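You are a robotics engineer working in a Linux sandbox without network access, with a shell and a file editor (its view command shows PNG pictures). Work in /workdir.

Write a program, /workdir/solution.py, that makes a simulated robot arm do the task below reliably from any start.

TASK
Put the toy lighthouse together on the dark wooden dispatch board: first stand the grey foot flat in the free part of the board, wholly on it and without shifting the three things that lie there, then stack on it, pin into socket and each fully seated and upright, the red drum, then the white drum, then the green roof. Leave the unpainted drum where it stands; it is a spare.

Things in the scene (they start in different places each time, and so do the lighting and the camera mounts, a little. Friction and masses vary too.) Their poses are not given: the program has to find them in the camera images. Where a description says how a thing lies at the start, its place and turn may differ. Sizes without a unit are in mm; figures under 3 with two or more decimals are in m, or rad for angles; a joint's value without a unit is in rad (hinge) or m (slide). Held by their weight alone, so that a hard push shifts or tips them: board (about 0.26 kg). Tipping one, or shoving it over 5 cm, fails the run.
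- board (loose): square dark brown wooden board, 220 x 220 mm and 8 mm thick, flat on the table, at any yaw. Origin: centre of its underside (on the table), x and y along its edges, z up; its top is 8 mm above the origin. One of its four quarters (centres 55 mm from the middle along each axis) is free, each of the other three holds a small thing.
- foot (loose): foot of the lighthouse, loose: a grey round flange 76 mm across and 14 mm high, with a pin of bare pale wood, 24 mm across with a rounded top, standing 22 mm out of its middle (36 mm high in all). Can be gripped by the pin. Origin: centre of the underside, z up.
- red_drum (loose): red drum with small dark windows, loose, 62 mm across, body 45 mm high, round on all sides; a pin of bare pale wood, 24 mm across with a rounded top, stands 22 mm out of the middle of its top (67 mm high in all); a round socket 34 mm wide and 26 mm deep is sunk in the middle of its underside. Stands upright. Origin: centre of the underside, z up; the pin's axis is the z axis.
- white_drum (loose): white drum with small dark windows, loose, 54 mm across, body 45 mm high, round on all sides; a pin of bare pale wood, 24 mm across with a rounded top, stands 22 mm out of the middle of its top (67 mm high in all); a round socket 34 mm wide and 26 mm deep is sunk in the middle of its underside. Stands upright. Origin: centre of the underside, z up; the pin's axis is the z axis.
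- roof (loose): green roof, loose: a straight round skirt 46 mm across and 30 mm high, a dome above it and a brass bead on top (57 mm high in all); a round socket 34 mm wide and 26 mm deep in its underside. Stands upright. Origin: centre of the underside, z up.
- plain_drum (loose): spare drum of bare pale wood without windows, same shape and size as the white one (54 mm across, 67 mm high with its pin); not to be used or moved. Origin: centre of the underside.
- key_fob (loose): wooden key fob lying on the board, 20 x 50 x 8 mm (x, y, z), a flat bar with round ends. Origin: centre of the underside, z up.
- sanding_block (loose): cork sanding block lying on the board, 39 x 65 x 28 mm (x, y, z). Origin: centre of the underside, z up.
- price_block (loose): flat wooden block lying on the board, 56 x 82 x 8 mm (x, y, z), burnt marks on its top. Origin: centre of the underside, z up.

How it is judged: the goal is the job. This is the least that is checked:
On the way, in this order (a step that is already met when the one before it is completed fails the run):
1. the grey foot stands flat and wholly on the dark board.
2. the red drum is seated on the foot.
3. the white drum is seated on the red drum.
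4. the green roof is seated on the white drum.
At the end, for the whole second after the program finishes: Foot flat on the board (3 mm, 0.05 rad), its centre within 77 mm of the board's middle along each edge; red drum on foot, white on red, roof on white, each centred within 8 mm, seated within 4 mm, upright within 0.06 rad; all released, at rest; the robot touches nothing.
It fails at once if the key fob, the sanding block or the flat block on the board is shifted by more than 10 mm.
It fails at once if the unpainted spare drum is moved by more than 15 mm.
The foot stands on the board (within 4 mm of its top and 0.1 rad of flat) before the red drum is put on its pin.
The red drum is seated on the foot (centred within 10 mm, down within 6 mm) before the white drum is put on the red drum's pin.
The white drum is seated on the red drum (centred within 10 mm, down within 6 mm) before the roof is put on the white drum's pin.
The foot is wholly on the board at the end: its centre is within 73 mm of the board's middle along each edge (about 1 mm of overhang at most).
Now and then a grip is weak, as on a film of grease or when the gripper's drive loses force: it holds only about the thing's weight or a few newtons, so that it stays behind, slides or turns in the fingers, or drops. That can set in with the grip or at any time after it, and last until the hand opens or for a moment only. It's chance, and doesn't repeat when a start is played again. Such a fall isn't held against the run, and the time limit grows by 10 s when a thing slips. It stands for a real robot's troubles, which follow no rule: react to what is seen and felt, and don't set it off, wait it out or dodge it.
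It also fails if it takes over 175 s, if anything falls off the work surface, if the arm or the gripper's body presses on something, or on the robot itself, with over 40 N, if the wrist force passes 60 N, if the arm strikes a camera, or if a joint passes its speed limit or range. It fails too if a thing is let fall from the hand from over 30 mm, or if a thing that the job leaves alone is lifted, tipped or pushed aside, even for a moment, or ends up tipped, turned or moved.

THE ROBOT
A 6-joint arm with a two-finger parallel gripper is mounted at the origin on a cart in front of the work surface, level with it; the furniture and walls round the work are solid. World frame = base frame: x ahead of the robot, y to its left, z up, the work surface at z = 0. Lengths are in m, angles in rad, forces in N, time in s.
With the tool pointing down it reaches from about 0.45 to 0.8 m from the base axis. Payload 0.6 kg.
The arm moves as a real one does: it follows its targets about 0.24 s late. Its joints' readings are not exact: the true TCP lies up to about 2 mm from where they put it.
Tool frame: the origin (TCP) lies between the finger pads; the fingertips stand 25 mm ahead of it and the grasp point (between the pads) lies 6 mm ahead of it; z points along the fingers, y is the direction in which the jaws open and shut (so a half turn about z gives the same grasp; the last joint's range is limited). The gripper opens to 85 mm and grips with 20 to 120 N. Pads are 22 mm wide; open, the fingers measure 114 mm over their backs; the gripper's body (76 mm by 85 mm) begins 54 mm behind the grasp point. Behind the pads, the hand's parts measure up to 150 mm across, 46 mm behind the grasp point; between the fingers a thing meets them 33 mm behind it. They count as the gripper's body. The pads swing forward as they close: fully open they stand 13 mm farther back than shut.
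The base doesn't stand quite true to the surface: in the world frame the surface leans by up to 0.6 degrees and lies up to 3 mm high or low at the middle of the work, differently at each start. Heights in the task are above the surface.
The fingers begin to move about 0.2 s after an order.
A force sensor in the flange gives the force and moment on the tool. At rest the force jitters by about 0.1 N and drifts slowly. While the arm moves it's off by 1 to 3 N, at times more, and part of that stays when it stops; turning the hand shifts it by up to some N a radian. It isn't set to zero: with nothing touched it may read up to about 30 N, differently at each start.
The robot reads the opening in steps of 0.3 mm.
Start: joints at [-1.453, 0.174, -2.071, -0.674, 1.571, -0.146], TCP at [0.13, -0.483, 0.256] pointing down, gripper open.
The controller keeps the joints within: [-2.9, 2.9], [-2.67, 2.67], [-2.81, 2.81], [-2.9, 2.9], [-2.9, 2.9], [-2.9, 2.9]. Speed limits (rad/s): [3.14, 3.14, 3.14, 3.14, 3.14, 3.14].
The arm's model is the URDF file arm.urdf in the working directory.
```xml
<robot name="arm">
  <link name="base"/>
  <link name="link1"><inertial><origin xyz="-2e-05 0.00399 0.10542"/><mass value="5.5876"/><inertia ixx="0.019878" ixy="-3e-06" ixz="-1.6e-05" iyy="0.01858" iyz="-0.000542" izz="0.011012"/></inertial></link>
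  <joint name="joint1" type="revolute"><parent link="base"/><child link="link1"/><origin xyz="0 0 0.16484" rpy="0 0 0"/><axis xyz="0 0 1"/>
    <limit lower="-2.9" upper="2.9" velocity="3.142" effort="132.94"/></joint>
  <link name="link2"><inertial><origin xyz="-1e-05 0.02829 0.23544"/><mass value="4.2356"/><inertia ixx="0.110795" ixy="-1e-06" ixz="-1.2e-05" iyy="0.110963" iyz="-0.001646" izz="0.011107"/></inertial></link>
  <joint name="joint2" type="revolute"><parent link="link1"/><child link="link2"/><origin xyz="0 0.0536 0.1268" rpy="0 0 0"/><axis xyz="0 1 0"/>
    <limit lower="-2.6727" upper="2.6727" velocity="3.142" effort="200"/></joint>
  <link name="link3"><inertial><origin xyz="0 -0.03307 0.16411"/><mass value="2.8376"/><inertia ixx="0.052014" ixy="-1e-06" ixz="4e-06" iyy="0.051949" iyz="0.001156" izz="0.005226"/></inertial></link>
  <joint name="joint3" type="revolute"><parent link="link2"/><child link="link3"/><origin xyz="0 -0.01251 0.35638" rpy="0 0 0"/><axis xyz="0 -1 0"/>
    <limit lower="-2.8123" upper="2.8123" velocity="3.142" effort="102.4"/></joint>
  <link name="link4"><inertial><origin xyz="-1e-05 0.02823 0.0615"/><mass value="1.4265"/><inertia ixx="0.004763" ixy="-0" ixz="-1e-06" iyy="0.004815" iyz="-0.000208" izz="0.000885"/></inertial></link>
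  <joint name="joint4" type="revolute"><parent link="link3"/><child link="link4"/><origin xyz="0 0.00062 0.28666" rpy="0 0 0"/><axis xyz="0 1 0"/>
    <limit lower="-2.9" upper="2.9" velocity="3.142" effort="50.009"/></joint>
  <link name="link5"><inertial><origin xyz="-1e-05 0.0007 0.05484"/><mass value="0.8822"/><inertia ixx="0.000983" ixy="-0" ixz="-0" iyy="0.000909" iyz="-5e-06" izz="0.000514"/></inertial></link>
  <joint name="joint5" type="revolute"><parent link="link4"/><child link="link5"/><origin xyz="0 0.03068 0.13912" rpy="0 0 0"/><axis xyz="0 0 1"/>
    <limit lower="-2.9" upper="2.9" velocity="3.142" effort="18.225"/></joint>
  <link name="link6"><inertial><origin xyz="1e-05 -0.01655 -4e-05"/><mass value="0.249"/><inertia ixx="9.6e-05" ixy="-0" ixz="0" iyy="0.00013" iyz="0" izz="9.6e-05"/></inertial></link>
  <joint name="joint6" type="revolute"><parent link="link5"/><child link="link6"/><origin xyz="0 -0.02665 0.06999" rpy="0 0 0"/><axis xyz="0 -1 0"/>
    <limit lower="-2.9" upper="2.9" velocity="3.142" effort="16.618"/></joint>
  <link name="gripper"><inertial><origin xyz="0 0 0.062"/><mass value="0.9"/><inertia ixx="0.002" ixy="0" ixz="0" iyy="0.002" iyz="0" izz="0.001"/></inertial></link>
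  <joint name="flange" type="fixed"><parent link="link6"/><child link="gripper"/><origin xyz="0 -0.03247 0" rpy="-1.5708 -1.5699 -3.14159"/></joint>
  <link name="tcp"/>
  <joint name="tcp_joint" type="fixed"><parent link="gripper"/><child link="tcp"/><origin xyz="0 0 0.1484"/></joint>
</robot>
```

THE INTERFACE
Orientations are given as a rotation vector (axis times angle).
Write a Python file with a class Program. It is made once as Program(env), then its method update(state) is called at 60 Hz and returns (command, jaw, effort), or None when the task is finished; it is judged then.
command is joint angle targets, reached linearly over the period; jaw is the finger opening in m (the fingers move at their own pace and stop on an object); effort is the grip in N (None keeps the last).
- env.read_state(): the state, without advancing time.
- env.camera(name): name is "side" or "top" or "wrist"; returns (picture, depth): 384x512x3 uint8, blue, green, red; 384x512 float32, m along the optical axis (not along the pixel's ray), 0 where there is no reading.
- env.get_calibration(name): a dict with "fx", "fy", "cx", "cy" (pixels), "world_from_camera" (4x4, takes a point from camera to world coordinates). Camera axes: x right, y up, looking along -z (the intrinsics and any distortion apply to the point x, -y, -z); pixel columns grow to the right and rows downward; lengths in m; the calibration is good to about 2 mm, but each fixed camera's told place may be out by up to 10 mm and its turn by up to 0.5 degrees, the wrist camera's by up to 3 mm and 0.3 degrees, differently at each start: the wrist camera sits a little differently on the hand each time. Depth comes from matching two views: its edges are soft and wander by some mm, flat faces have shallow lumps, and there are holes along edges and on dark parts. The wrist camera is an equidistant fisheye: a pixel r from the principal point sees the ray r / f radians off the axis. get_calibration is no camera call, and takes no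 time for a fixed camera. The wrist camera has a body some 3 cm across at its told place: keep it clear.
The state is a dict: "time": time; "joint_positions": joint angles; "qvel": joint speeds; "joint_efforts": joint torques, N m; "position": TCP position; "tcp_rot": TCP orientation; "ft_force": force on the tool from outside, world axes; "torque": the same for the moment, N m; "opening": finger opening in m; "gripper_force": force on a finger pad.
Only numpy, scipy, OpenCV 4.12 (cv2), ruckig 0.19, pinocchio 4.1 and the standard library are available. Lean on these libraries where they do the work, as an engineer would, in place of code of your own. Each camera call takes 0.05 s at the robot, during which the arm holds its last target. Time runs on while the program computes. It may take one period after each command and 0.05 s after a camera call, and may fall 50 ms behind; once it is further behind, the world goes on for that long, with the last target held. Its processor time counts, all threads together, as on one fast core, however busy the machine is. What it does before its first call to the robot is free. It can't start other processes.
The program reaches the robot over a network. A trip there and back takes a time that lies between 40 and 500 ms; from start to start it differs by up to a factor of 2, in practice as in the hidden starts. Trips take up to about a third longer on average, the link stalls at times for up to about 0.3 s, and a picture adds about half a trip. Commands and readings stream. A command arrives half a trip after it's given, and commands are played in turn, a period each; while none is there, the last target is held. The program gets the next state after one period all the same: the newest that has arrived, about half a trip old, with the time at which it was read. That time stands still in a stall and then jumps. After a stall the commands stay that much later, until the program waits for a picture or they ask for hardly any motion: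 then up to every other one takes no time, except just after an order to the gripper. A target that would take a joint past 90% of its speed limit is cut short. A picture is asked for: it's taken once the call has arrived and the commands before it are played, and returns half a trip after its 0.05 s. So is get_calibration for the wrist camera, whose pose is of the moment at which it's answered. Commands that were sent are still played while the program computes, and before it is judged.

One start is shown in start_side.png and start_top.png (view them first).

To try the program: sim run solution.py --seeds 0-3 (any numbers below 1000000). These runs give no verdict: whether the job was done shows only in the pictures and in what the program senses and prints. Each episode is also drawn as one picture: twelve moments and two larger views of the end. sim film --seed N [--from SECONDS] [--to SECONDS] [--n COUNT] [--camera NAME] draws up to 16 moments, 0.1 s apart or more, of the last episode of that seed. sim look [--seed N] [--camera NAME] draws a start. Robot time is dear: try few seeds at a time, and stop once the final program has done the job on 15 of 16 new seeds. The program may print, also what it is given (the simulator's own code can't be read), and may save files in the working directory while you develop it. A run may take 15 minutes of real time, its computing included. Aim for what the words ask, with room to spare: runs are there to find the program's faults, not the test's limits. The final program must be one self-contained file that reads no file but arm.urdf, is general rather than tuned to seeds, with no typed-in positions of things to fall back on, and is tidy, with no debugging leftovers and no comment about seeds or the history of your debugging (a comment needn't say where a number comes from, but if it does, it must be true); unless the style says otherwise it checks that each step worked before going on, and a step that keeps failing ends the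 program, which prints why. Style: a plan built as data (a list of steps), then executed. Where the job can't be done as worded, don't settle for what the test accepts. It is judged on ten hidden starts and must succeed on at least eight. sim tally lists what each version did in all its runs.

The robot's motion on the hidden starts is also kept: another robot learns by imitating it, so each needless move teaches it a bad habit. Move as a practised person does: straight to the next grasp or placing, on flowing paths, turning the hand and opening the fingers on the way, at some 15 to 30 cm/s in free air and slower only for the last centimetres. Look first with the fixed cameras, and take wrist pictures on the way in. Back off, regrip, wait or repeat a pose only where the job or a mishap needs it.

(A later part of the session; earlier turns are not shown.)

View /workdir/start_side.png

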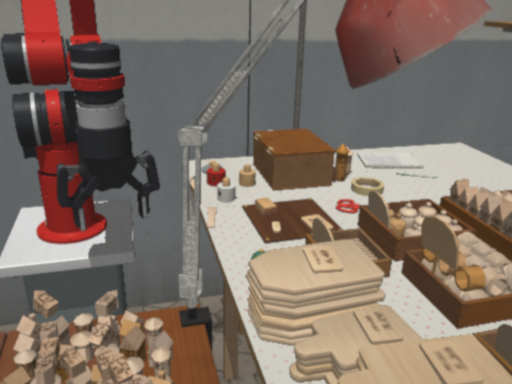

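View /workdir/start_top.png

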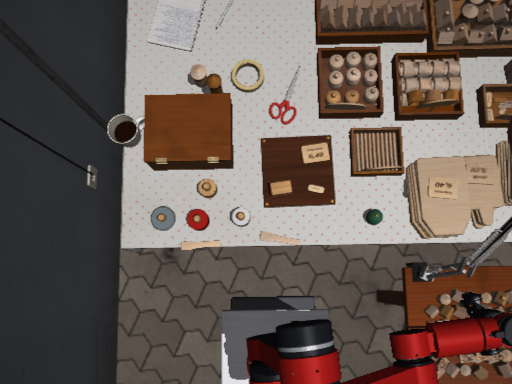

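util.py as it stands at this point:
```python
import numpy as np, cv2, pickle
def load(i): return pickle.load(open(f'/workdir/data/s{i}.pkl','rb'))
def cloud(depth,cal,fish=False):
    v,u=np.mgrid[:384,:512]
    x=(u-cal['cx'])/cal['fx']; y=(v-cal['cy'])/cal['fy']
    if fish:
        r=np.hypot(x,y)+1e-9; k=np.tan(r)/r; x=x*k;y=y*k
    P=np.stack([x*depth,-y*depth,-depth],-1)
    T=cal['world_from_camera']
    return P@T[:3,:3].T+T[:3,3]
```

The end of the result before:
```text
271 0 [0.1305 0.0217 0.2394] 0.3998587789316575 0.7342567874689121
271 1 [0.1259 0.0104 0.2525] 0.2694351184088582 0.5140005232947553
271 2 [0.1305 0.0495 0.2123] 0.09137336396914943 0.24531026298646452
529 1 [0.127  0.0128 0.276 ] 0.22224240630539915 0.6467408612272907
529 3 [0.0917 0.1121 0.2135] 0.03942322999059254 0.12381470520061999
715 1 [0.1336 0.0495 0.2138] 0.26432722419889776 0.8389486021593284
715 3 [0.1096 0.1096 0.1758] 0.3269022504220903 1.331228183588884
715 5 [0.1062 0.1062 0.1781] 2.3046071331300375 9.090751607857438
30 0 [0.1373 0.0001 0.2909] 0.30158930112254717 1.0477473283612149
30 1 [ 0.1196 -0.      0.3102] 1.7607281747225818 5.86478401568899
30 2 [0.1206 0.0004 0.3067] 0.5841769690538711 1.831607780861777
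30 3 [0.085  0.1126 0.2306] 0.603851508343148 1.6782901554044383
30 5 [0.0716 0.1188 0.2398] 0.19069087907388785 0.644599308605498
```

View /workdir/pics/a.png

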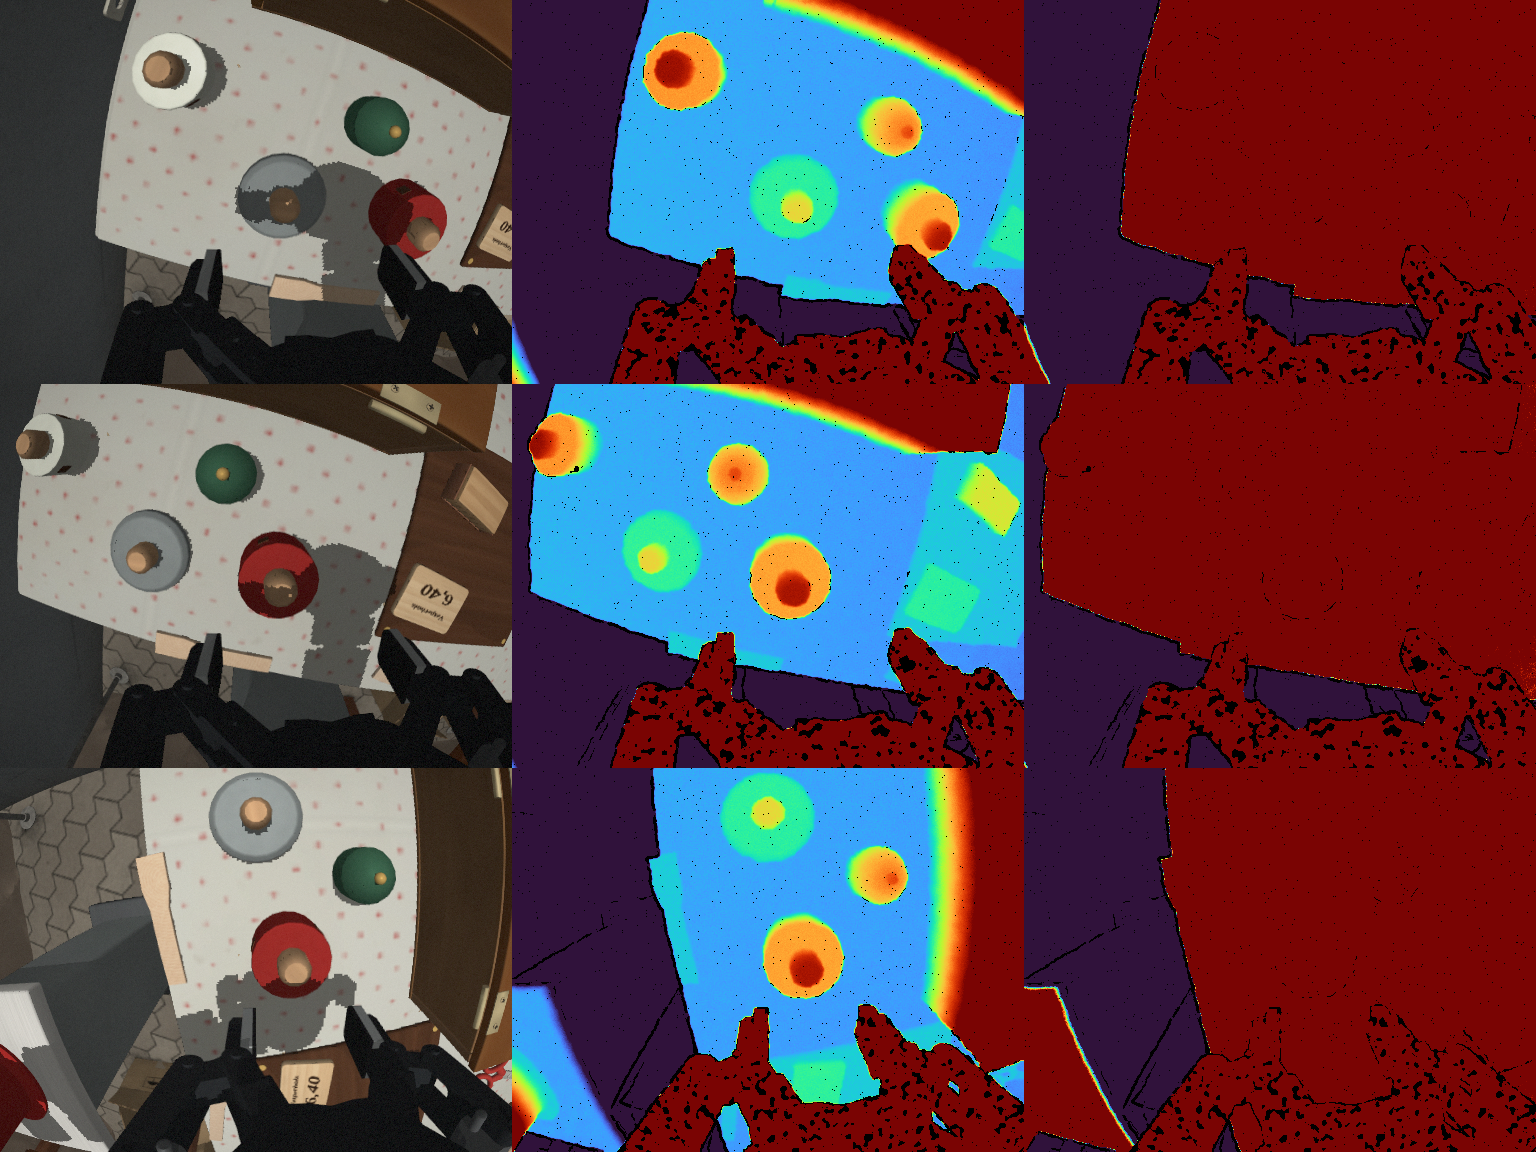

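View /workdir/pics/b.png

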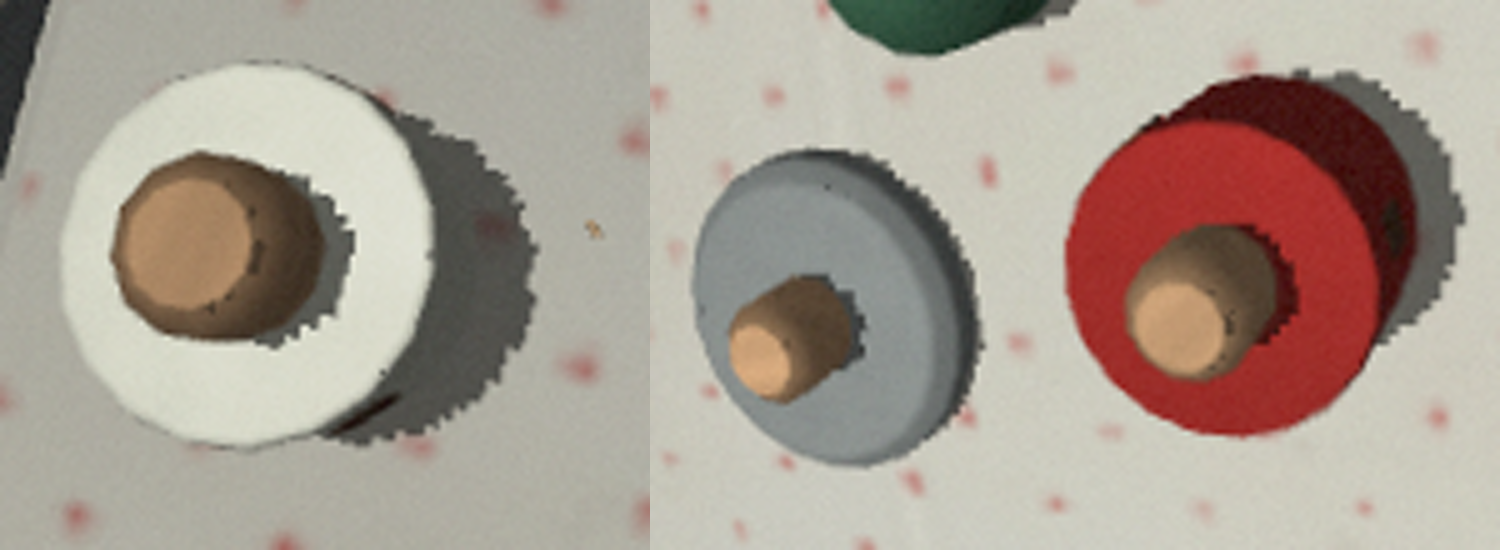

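```bash
cd /workdir; cat > t4.py <<'E'
from util import *
np.set_printoptions(precision=4,suppress=True,linewidth=170)
log,pics=pickle.load(open('data/exp1.pkl','rb'))
def plane(P):
    P=P[(abs(P[:,2])<0.025)&(P[:,0]>0.38)&(P[:,0]<0.75)&(abs(P[:,1])<0.45)]
    A=np.c_[P[:,0]-0.47,P[:,1]-0.2,np.ones(len(P))]; w=P[:,2]<np.percentile(P[:,2],60)
    for t in (0.004,0.003,0.002,0.002,0.0015,0.001):
        c=np.linalg.lstsq(A[w],P[w,2],rcond=None)[0]; r=P[:,2]-A@c; w=abs(r)<t
    return c,r[w].std(),w.mean()
rows=[]
for c,(im,dep),cal,_,_,_ in pics:
    P=cloud(dep,cal,c=='wrist'); pl=plane(P[dep>0]); print(c,cal['world_from_camera'][:3,3],pl)
    h=P[...,2]-(pl[0][0]*(P[...,0]-0.47)+pl[0][1]*(P[...,1]-0.2)+pl[0][2])
    if c=='wrist':
        for n,z in (('board',.008),('foot',.014),('drum',.045),('pin',.067)):
            k=abs(h-z)<0.003; print('  ',n,k.sum(),np.median(h[k]))
        c2=cv2.applyColorMap(np.clip((h+0.002)/0.004*255,0,255).astype(np.uint8),cv2.COLORMAP_TURBO); c2[dep==0]=0; rows.append(c2)
cv2.imwrite('pics/a.png',np.vstack([np.hstack(rows[:3]),np.hstack(rows[3:])]))
for i in range(16):
    d=load(i); print(i,[plane(cloud(d[c][1],d[c+'_cal'],c=='wrist')[d[c][1]>0])[0] for c in ('top','side')])
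# radial profile
c,(im,dep),cal,_,_,_=pics[4]; P=cloud(dep,cal,True); pl=plane(P[dep>0]); P[...,2]-=(pl[0][0]*(P[...,0]-0.47)+pl[0][1]*(P[...,1]-0.2)+pl[0][2])
img=np.zeros((800,1800,3),np.uint8)
for k,((u,v),zt) in enumerate([((147,173),.034),((281,205),.065),((223,90),.053)]):
    c0=P[v,u,:2]; 
    for _ in range(4):
        m=(np.linalg.norm(P[...,:2]-c0,axis=-1)<0.015)&(P[...,2]>zt-0.002)&(P[...,2]<.08); c0=P[m][:,:2].mean(0)
    r=np.linalg.norm(P[...,:2]-c0,axis=-1); m=(r<0.05)&(dep>0)&(P[...,2]<0.078)
    for g in range(0,80,10): cv2.line(img,(k*600,790-g*10),(k*600+500,790-g*10),(60,60,60)); cv2.line(img,(k*600+g*10,0),(k*600+g*10,800),(60,60,60)) if g<=50 else 0
    img[np.clip(790-(P[m][:,2]*1e4).astype(int),0,799),k*600+(r[m]*1e4).astype(int)]=255
cv2.imwrite('pics/b.png',img)
E
python3 t4.py
```

View /workdir/pics/a.png

View /workdir/pics/b.png

```text
top [0.2603 0.0446 1.5691] (array([-0.0004,  0.0047,  0.0053]), np.float64(0.0005741945829323998), np.float64(0.13486192338975173))
wrist [0.535  0.1034 0.2992] (array([-0.0031,  0.0112,  0.0099]), np.float64(0.0005072569561730212), np.float64(0.4885412099370114))
   board 30844 0.0073697326307355735
   foot 7708 0.01486473407224613
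   drum 3274 0.04428766227713547
   pin 666 0.06612235438933514
wrist [0.5143 0.3475 0.2492] (array([-0.005 ,  0.0097,  0.0086]), np.float64(0.000500803201089528), np.float64(0.7098460194694505))
   board 5117 0.007074557911438923
   foot 6610 0.013561646064965906
   drum 6612 0.044307680982362735
   pin 1653 0.06599293275580294
wrist [0.5244 0.2312 0.2591] (array([-0.0049,  0.0098,  0.0102]), np.float64(0.0005030189452147452), np.float64(0.6342424313486387))
   board 13712 0.00731939286722882
   foot 7947 0.013991402094989044
   drum 6687 0.044286070535123206
   pin 1408 0.066042847385832
wrist [0.5243 0.2275 0.2592] (array([-0.0045,  0.0099,  0.0092]), np.float64(0.000504856921676076), np.float64(0.6042764593333557))
   board 16564 0.0073285263426452986
   foot 7993 0.014048855948517697
   drum 6636 0.04424205707574877
   pin 1280 0.06593534367410098
wrist [0.5243 0.2275 0.3192] (array([-0.0042,  0.01  ,  0.0095]), np.float64(0.0005125211356879597), np.float64(0.5618834251963493))
   board 18355 0.007266811780652686
   foot 6522 0.0142436328699652
   drum 4547 0.04424785841190394
   pin 942 0.0660279120446392
wrist [0.4326 0.2665 0.2592] (array([-0.0043,  0.0046,  0.0091]), np.float64(0.0005021808697327655), np.float64(0.6228176068899659))
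   board 8204 0.006926162144767047
   foot 8336 0.013678721636824013
   drum 5640 0.04427319362247782
   pin 1895 0.06632087270575307
0 [array([-0.0004,  0.0047,  0.0053]), array([-0.0058,  0.0086,  0.0011])]
1 [array([ 0.0071, -0.0043,  0.0029]), array([ 0.0058, -0.0056, -0.0112])]
2 [array([0.0026, 0.0076, 0.001 ]), array([0.0057, 0.0106, 0.0057])]
3 [array([-0.0059,  0.0003, -0.0032]), array([-0.0089,  0.0017,  0.0036])]
4 [array([-0.0102,  0.0042, -0.003 ]), array([-0.0161, -0.0048, -0.005 ])]
5 [array([-0.0041,  0.0057, -0.0064]), array([0.001 , 0.0155, 0.01  ])]
6 [array([-0.0029, -0.0042, -0.0018]), array([-0.0021,  0.0013,  0.0068])]
7 [array([-0.005 , -0.0015, -0.0007]), array([-0.0042, -0.0053, -0.0043])]
8 [array([ 0.0141,  0.0068, -0.0005]), array([0.0018, 0.0055, 0.0024])]
9 [array([-0.0038, -0.0027, -0.0057]), array([-0.0112,  0.0017, -0.001 ])]
10 [array([-0.0064,  0.0083, -0.0027]), array([-0.0143,  0.0058,  0.0109])]
11 [array([-0.0013, -0.0022, -0.002 ]), array([ 0.0034, -0.0052,  0.0029])]
12 [array([ 0.0067, -0.0006, -0.0004]), array([ 0.0057, -0.0055,  0.0004])]
13 [array([0.003 , 0.0024, 0.0063]), array([-0.0109,  0.0038,  0.005 ])]
14 [array([ 0.0039, -0.002 ,  0.0066]), array([ 0.0107, -0.0058, -0.0045])]
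15 [array([-0.0032,  0.008 ,  0.0039]), array([ 0.0017,  0.0065, -0.0075])]
```

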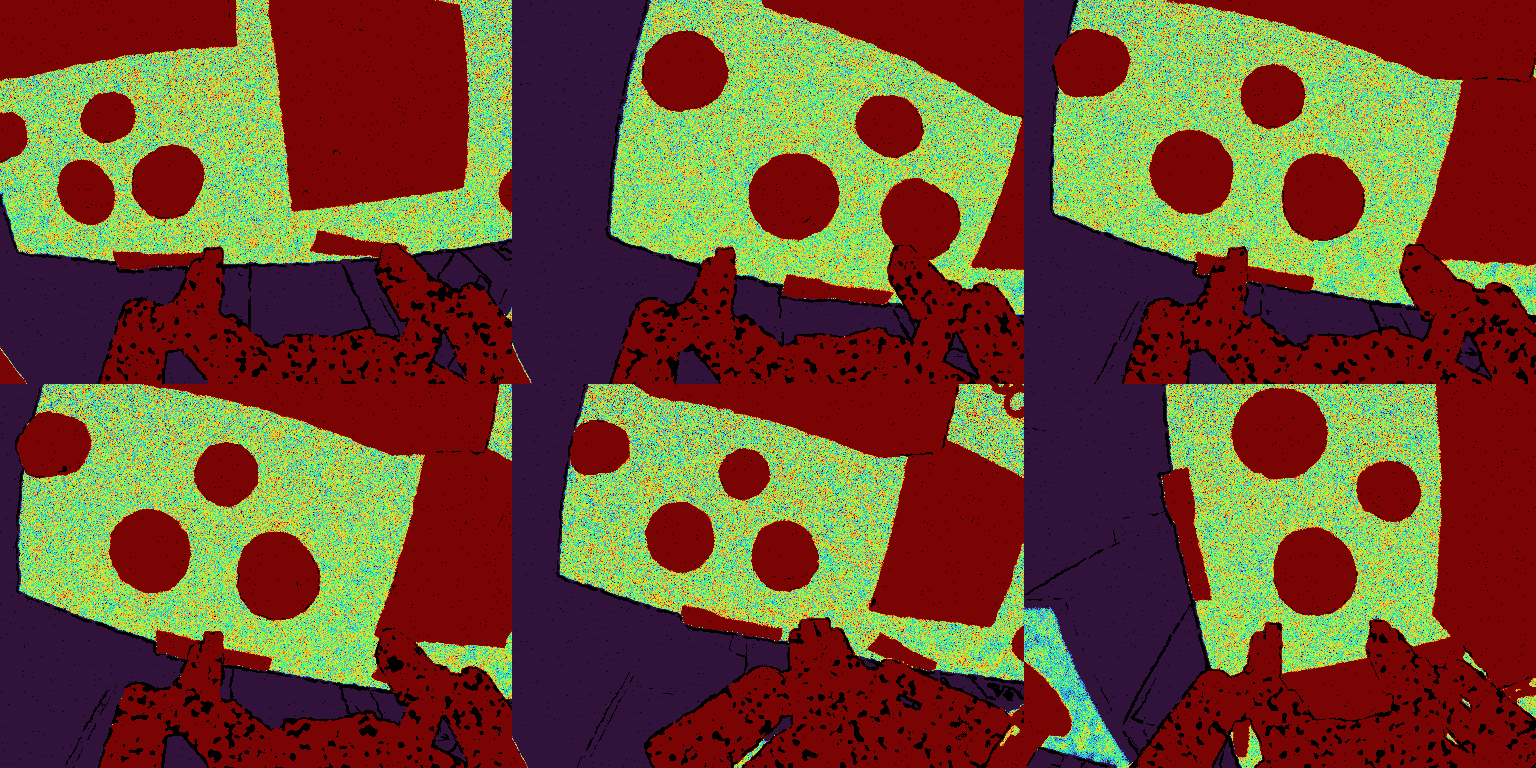

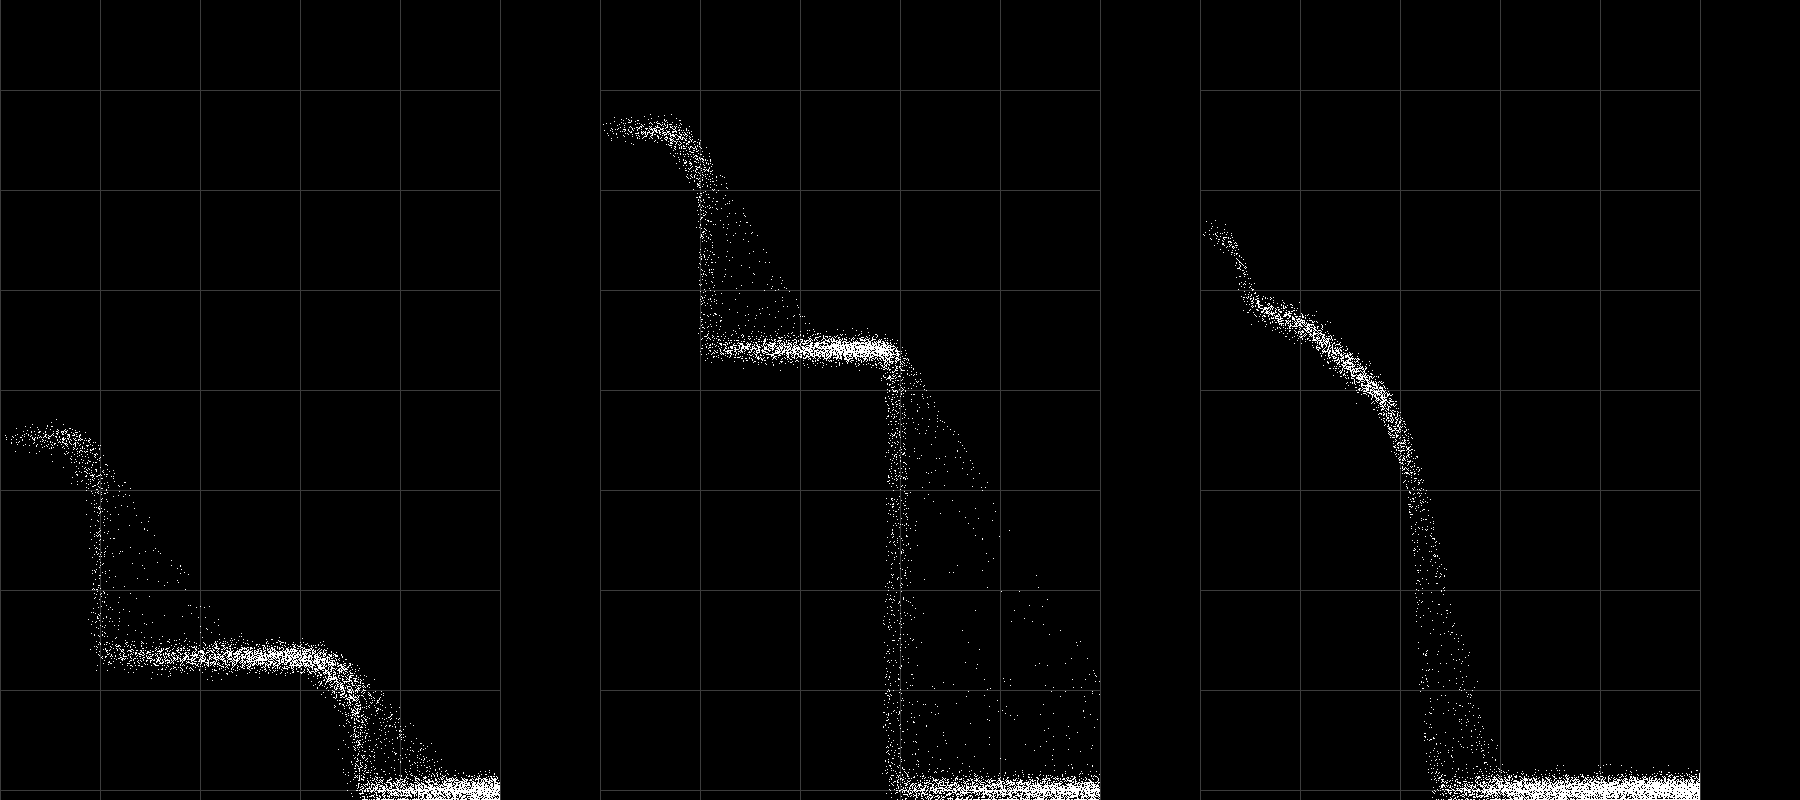

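```bash
cd /workdir; cat > t5.py <<'E'
from util import *
import pinocchio as pin
np.set_printoptions(precision=3,suppress=True,linewidth=170)
log,pics=pickle.load(open('data/exp1.pkl','rb'))
m=pin.buildModelFromUrdf('arm.urdf'); dd=m.createData(); f=m.getFrameId('tcp')
ims=[]
for k in (4,5,6):
    c,(im,dep),cal,a,b,_=pics[k]
    pin.framesForwardKinematics(m,dd,b['joint_positions']); T=np.linalg.inv(dd.oMf[f].homogeneous)
    ok=(dep>0)&(cv2.dilate(dep,None)-cv2.erode(dep,None)<0.04*dep)
    P=cloud(dep,cal,True)[ok]@T[:3,:3].T+T[:3,3]; P=P[(P[:,2]<0.04)&(abs(P[:,1])<0.09)&(abs(P[:,0])<0.06)]
    img=np.zeros((700,600,3),np.uint8)
    for g in range(-100,100,10): cv2.line(img,(300+g*3,0),(300+g*3,700),(50,50,50) if g else (0,0,200)); cv2.line(img,(0,300+g*3),(600,300+g*3),(50,50,50) if g else (0,0,200))
    img[(300+P[:,2]*3000).astype(int).clip(0,699),(300+P[:,1]*3000).astype(int)]=255
    img[(560+P[:,0]*2000).astype(int).clip(0,699),(300+P[:,1]*3000).astype(int)]=(0,255,0)
    ims.append(img); print(b['opening'],np.percentile(P[:,2],[99,99.9]))
cv2.imwrite('pics/a.png',np.hstack(ims))
d=load(3); P=cloud(d['top'][1],d['top_cal']); print(np.median(P[110:150,160:220].reshape(-1,3),0), np.median(P[170:200,420:440].reshape(-1,3),0))
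E
python3 t5.py
```

View /workdir/pics/a.png

```text
0.085065 [-0.     0.004]
0.0 [0.007 0.014]
0.050085 [0.006 0.012]
[0.698 0.221 0.119] [ 0.514 -0.455  0.118]
```

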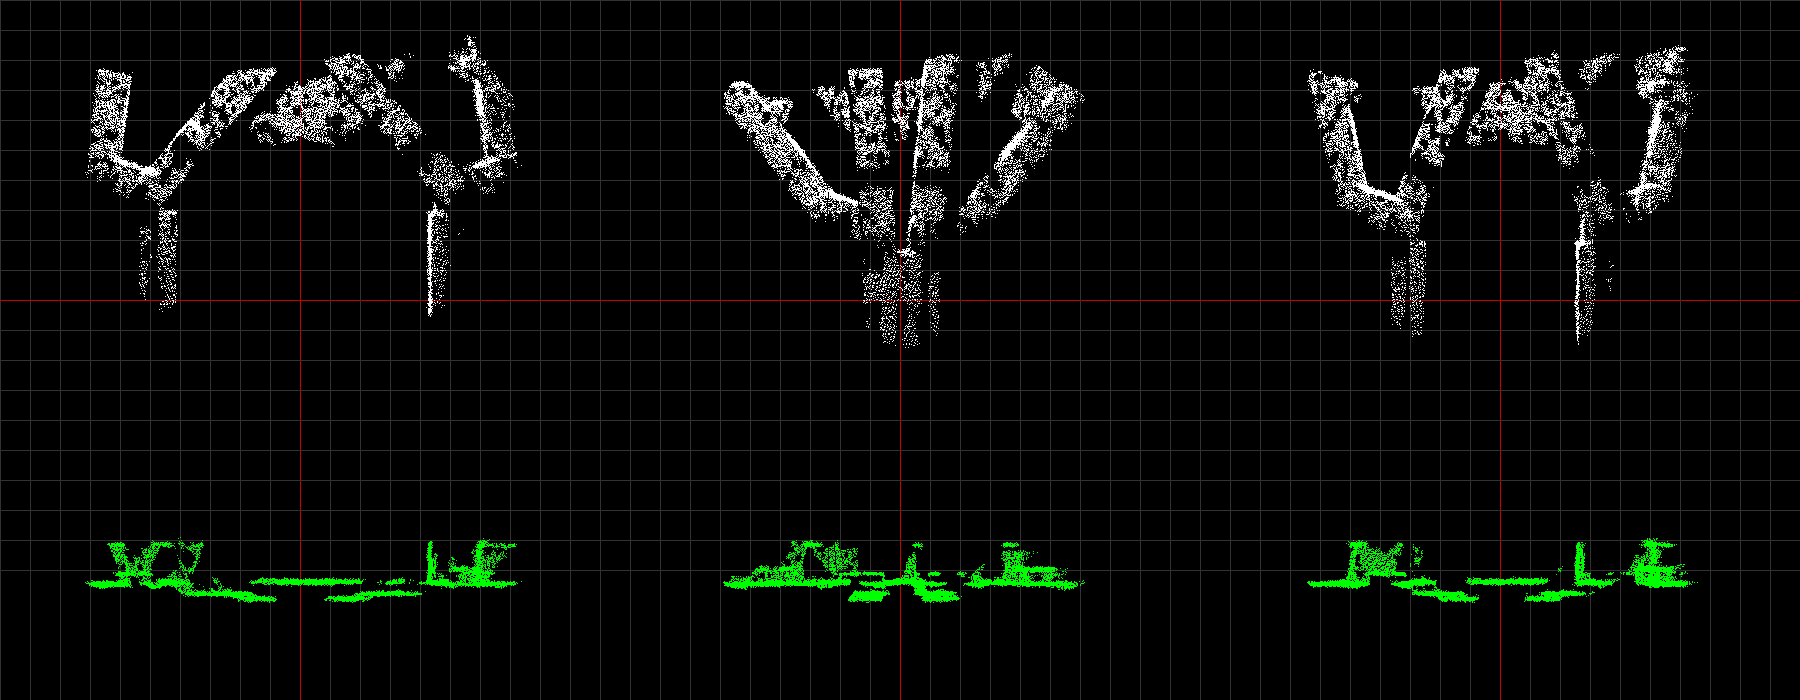

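```bash
cd /workdir; cat > t6.py <<'E'
from util import *
import pinocchio as pin
np.set_printoptions(precision=1,suppress=True,linewidth=170)
m=pin.buildModelFromUrdf('arm.urdf'); dd=m.createData(); f=m.getFrameId('tcp')
crops=[]
for i in range(16):
    d=load(i); (im,dep),cal=d['wrist'],d['wrist_cal']
    pin.framesForwardKinematics(m,dd,d['state']['joint_positions']); T=np.linalg.inv(dd.oMf[f].homogeneous)
    ok=(dep>0)&(dep<0.2)
    P=(cloud(dep,cal,True)[ok]@T[:3,:3].T+T[:3,3])*1000
    o=[]
    for s in (-1,1):
        Q=P[(P[:,1]*s>38)&(P[:,1]*s<52)&(abs(P[:,0])<16)&(P[:,2]>-22)&(P[:,2]<25)]
        o+= [np.percentile(Q[:,2],99.5), np.percentile(Q[:,0],75)]
    Q=P[(P[:,1]>38)&(P[:,1]<52)&(abs(P[:,0])<6)&(P[:,2]>-22)&(P[:,2]<0)]; o.append(np.median(Q[:,1]))
    # side table
    W=cloud(dep,cal,True)[(dep>0)]; k=(W[:,0]>0.35)&(W[:,0]<0.40)&(W[:,1]>-0.42)&(abs(W[:,2])<0.02)
    print(i,np.array(o),'table %.1f'%(np.median(W[k,2])*1000))
    if i<8: crops.append(np.vstack([cv2.resize((np.clip(im[230:330,160:460]*2.,0,255)).astype(np.uint8),None,fx=2,fy=2),cv2.resize(cv2.applyColorMap(np.clip(dep[230:330,160:460]/0.2*255,0,255).astype(np.uint8),cv2.COLORMAP_TURBO),None,fx=2,fy=2)]))
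cv2.imwrite('pics/a.png',np.vstack([np.hstack(crops[:3]),np.hstack(crops[3:6])]))
E
python3 t6.py
```

View /workdir/pics/a.png

```text
0 [16.4 10.6 17.3 10.2 43.5] table 9.6
1 [14.1 12.1 16.9 11.5 43. ] table 1.9
2 [18.5  9.4 18.9  8.6 43.1] table -0.4
3 [16.7 12.2 17.4 11.7 42.6] table 6.8
4 [19.6 10.9 14.8 10.  40.8] table 6.2
5 [21.7 13.7 16.7 12.6 43.8] table -2.3
6 [17.1 11.7 11.8 11.4 43.7] table 8.7
7 [17.5 11.1 15.8 10.  41.8] table 3.8
8 [18.2 11.3 14.1 10.9 42.2] table 2.3
9 [19.1 12.1 16.7 11.3 44. ] table 5.9
10 [20.3 10.  17.1  9.4 41.1] table 4.9
11 [18.8  9.5 14.7  8.9 43.5] table -0.0
12 [12.1 13.1 14.5 11.9 42.4] table 9.5
13 [20.  12.  13.6 11.3 44. ] table 5.4
14 [20.5 10.9 18.1 10.3 43.5] table 6.8
15 [21.2 12.6 17.1 11.4 40.3] table 1.4
```

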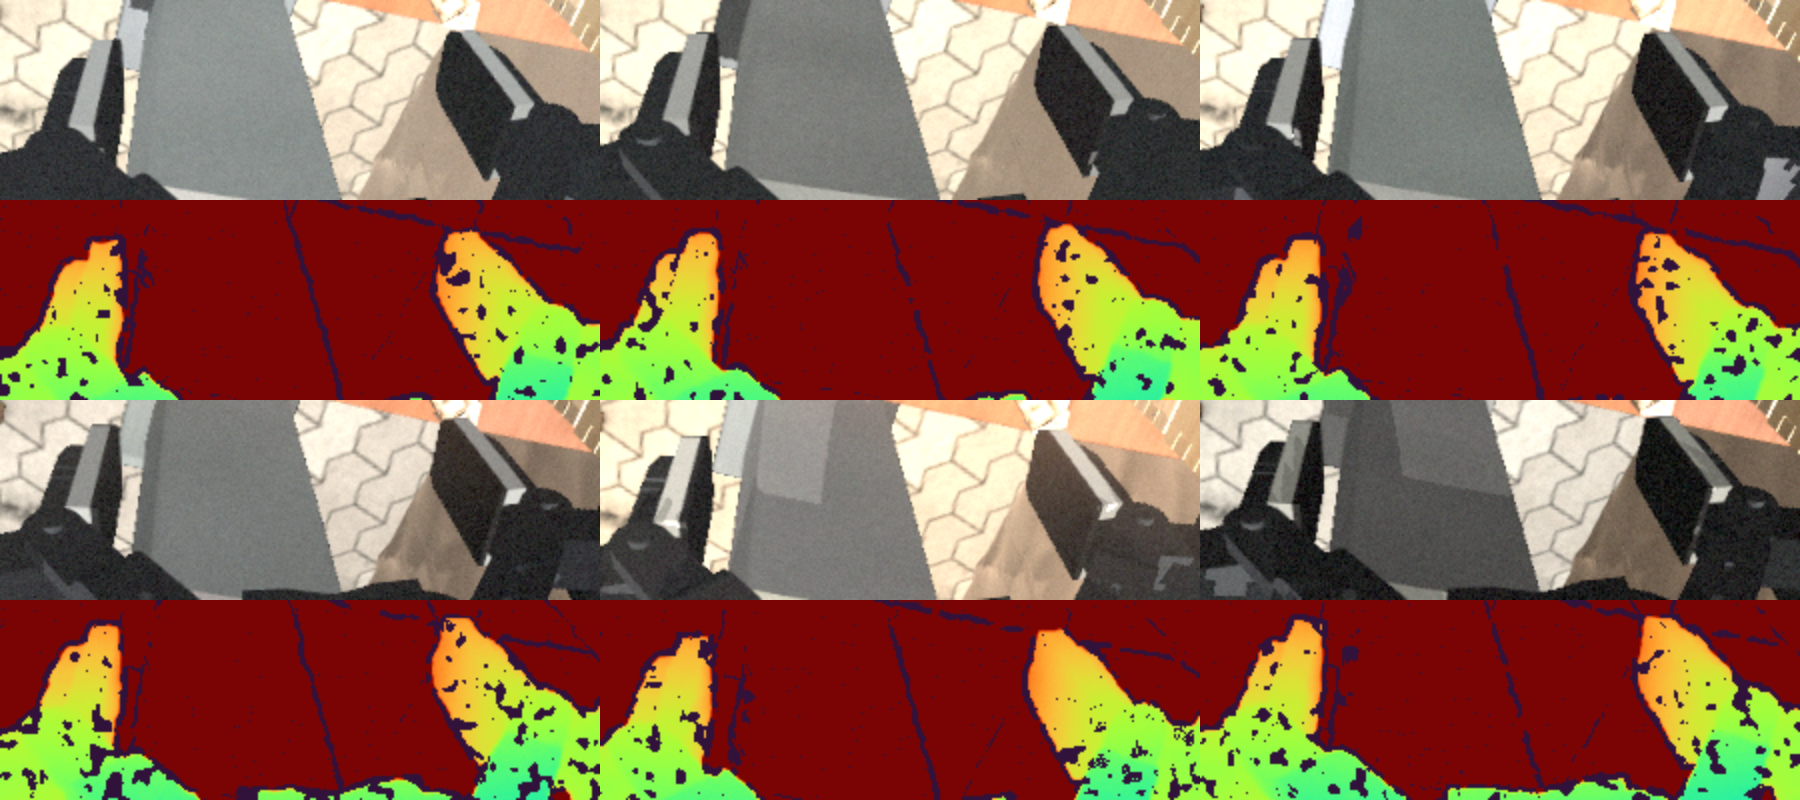

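```bash
cd /workdir; cat > t7.py <<'E'
from util import *
import pinocchio as pin
np.set_printoptions(precision=1,suppress=True,linewidth=170)
m=pin.buildModelFromUrdf('arm.urdf'); dd=m.createData(); f=m.getFrameId('tcp')
crops=[]
for i in range(16):
    d=load(i); (im,dep),cal=d['wrist'],d['wrist_cal']
    pin.framesForwardKinematics(m,dd,d['state']['joint_positions']); X=np.linalg.inv(cal['world_from_camera'])@dd.oMf[f].homogeneous
    W=cloud(dep,cal,True); k=(dep>0)&(W[...,0]>0.36)&(W[...,0]<0.42)&(W[...,1]>-0.39)&(W[...,1]<-0.3)&(abs(W[...,2])<0.02)
    k2=(dep>0)&(W[...,0]>0.17)&(W[...,0]<0.24)&(W[...,1]>-0.6)&(W[...,1]<-0.5)&(abs(W[...,2])<0.02)
    Wt=cloud(d['top'][1],d['top_cal']); kt=(Wt[...,0]>0.36)&(Wt[...,0]<0.42)&(Wt[...,1]>-0.39)&(Wt[...,1]<-0.3)&(abs(Wt[...,2])<0.02)
    T=np.linalg.inv(dd.oMf[f].homogeneous); P=(W[dep>0]@T[:3,:3].T+T[:3,3])*1000
    Q=P[(abs(P[:,1]-25)<12)&(P[:,0]>15)&(P[:,0]<45)&(P[:,2]<-40)]
    print(i,'table %.1f side %.1f top %.1f'%(np.median(W[k,2])*1000,np.median(W[k2,2])*1000,np.median(Wt[kt,2])*1000))
    big=cv2.resize((np.clip(im[230:330,160:460]*2.,0,255)).astype(np.uint8),None,fx=3,fy=3)
    for p in [(x,y,z) for x in (11,-11) for y in (42.5,-42.5) for z in (12,-25.5)]:
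        c=(X@np.r_[np.array(p)/1000,1])[:3]*[1,-1,-1]; r=np.hypot(*c[:2]); th=np.arctan2(r,c[2]); uv=c[:2]/r*th*cal['fx']+[cal['cx'],cal['cy']]
        cv2.circle(big,(int((uv[0]-160+.5)*3),int((uv[1]-230+.5)*3)),2,(0,0,255),-1)
    crops.append(big)
cv2.imwrite('pics/a.png',np.vstack([np.hstack(crops[i:i+2]) for i in (0,2,4,6)]))
E
python3 t7.py
```

View /workdir/pics/a.png

```text
0 table 8.7 side 6.3 top 4.0
1 table 1.3 side -1.9 top 5.2
2 table -1.3 side -2.7 top -2.2
3 table 6.4 side 7.1 top -2.2
4 table 5.9 side 6.6 top -4.9
5 table -3.4 side -5.1 top -8.7
6 table 8.1 side 8.1 top 2.5
7 table 3.5 side 4.5 top 1.5
8 table 0.7 side -2.5 top -5.4
9 table 6.2 side 8.4 top -1.8
10 table 4.3 side 3.8 top -8.0
11 table 0.3 side 0.5 top 3.4
12 table 9.7 side 8.6 top -1.8
13 table 5.1 side 6.2 top 5.0
14 table 7.1 side 6.5 top 7.7
15 table 0.7 side -2.5 top 0.4
```

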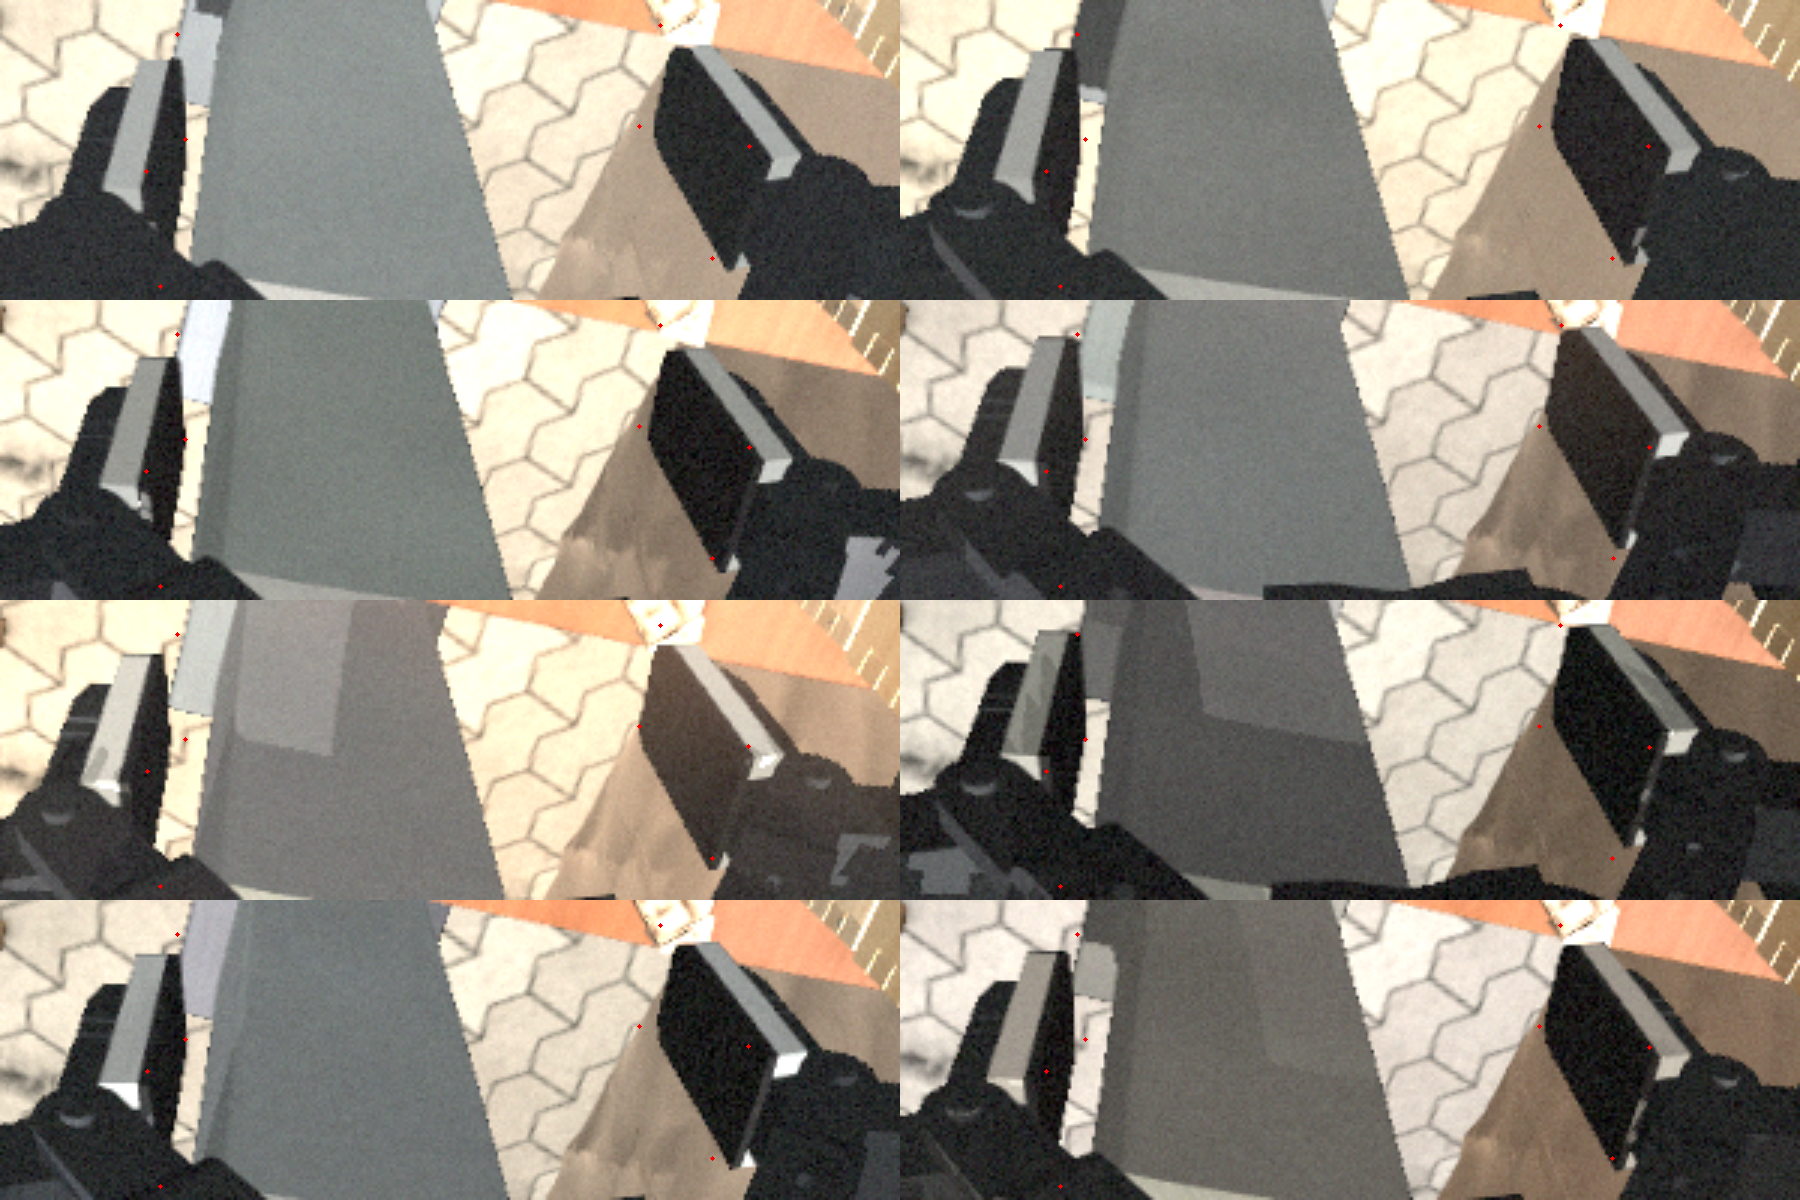

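```bash
cd /workdir; cat > exp2.py <<'E'
exec(open('/workdir/exp1.py').read()); exec(open('/workdir/util.py').read())
def run(s):
    s.q=s.st['joint_positions'].copy(); s.x=np.r_[s.st['position'],-1.308]
    yield from s.go([[0.10,-0.30,0.26,-1.3],[0.2,-0.24,0.26,-1.3],[0.40,-0.15,0.24,-1.3],[0.47,-0.175,0.12,-1.57]],3.0)
    s.jaw=0
    yield from s.wait(1.1); s.pic()
    c,(im,dep),cal,a,b,_=s.pics[-1]; W=cloud(dep,cal,True); k=(dep>0)&(np.hypot(W[...,0]-0.47,W[...,1]+0.175)<0.015)&(abs(W[...,2])<0.02); z=np.median(W[k,2])
    print('table seen',z)
    yield from s.go([[0.47,-0.175,z+0.029,-1.57]],1.0)
    yield from s.wait(0.8); f0=s.st['ft_force'].copy(); out=[]
    for i in range(400):
        s.x[2]-=0.004/60; s.q=s.ik(s.x[:3],s.x[3]); yield
        f=s.st['ft_force']-f0
        if i%6==0: out.append('%.1f/%.1f:%.1f'%((s.x[2]-z)*1000,(s.st['position'][2]-z)*1000,f[2]))
        if f[2]>6: break
    for i in range(40):
        yield
        if i%6==0: out.append('%.1f/%.1f:%.1f'%((s.x[2]-z)*1000,(s.st['position'][2]-z)*1000,(s.st['ft_force']-f0)[2]))
    print(' '.join(out))
    yield from s.go([[0.47,-0.175,z+0.04,-1.57]],0.4)
Program.run=run
E
sim run exp2.py --seeds 0-1;  sim run exp2.py --seeds 7-7
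```

```text
seed 0: ran (11.33 s)
  peaks (forces smoothed over 0.04 s; joint_speed as a share of its limit): {'wrist_N': 26.48, 'joint_speed': 0.34}
  printed:
    table seen 0.007037694354554536
    28.9/29.2:0.0 28.5/29.1:-0.0 28.1/29.1:-0.3 27.7/29.0:-0.2 27.3/28.7:-0.3 26.9/28.3:0.1 26.5/28.0:-0.1 26.1/27.6:-0.0 25.7/27.2:-0.2 25.3/26.8:0.2 24.9/26.4:-0.0 24.5/26.0:0.1 24.1/25.6:-0.2 23.7/25.2:-0.1 23.3/24.8:-0.4 22.9/24.4:-0.1 22.5/24.0:-0.1 22.1/23.7:0.1 21.7/23.2:0.2 21.3/22.8:0.1 20.9/22.4:0.4 20.5/22.1:0.1 20.1/21.6:0.2 19.7/21.2:0.1 19.3/20.8:-0.0 18.9/20.4:0.8 18.5/20.4:5.5 18.5/20.4:7.1 18.5/20.3:11.3 18.5/20.3:16.0 18.5/20.3:19.6 18.5/20.3:20.8 18.5/20.3:21.7 18.5/20.3:21.9
seed 1: ran (9.35 s)
  peaks (forces smoothed over 0.04 s; joint_speed as a share of its limit): {'wrist_N': 15.52, 'joint_speed': 0.34}
  printed:
    table seen 0.004322123689526031
    28.9/29.7:0.1 28.5/29.6:1.1 28.1/29.6:2.2 27.7/29.6:2.5 27.3/29.6:3.3 26.9/29.5:4.6 26.5/29.4:5.7 26.3/29.4:6.5 26.3/29.3:8.0 26.3/29.3:9.8 26.3/29.3:10.4 26.3/29.3:11.0 26.3/29.2:11.1 26.3/29.2:11.3
seed 0 drawn, picture: /workdir/pics/film_19_0.png
seed 1 drawn, picture: /workdir/pics/film_19_1.png
2 run
seed 7: ran (10.74 s)
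  peaks (forces smoothed over 0.04 s; joint_speed as a share of its limit): {'wrist_N': 27.71, 'joint_speed': 0.34}
  printed:
    table seen 0.0024919740780311728
    28.9/29.2:0.0 28.5/29.1:0.2 28.1/29.1:-0.0 27.7/29.0:0.2 27.3/28.8:0.7 26.9/28.4:0.0 26.5/28.0:-0.1 26.1/27.7:-0.1 25.7/27.2:0.0 25.3/26.8:-0.0 24.9/26.5:0.1 24.5/26.1:-0.1 24.1/25.7:-0.0 23.7/25.3:-0.1 23.3/24.9:-0.0 22.9/24.5:-0.1 22.5/24.1:0.3 22.1/23.7:0.1 21.7/23.3:0.1 21.3/23.0:1.5 20.9/22.9:6.5 20.9/22.9:7.6 20.9/22.9:11.8 20.9/22.9:16.3 20.9/22.9:20.3 20.9/22.9:21.8 20.9/22.8:22.5 20.9/22.8:22.7
seed 7 drawn, picture: /workdir/pics/film_20_7.png
1 run
```

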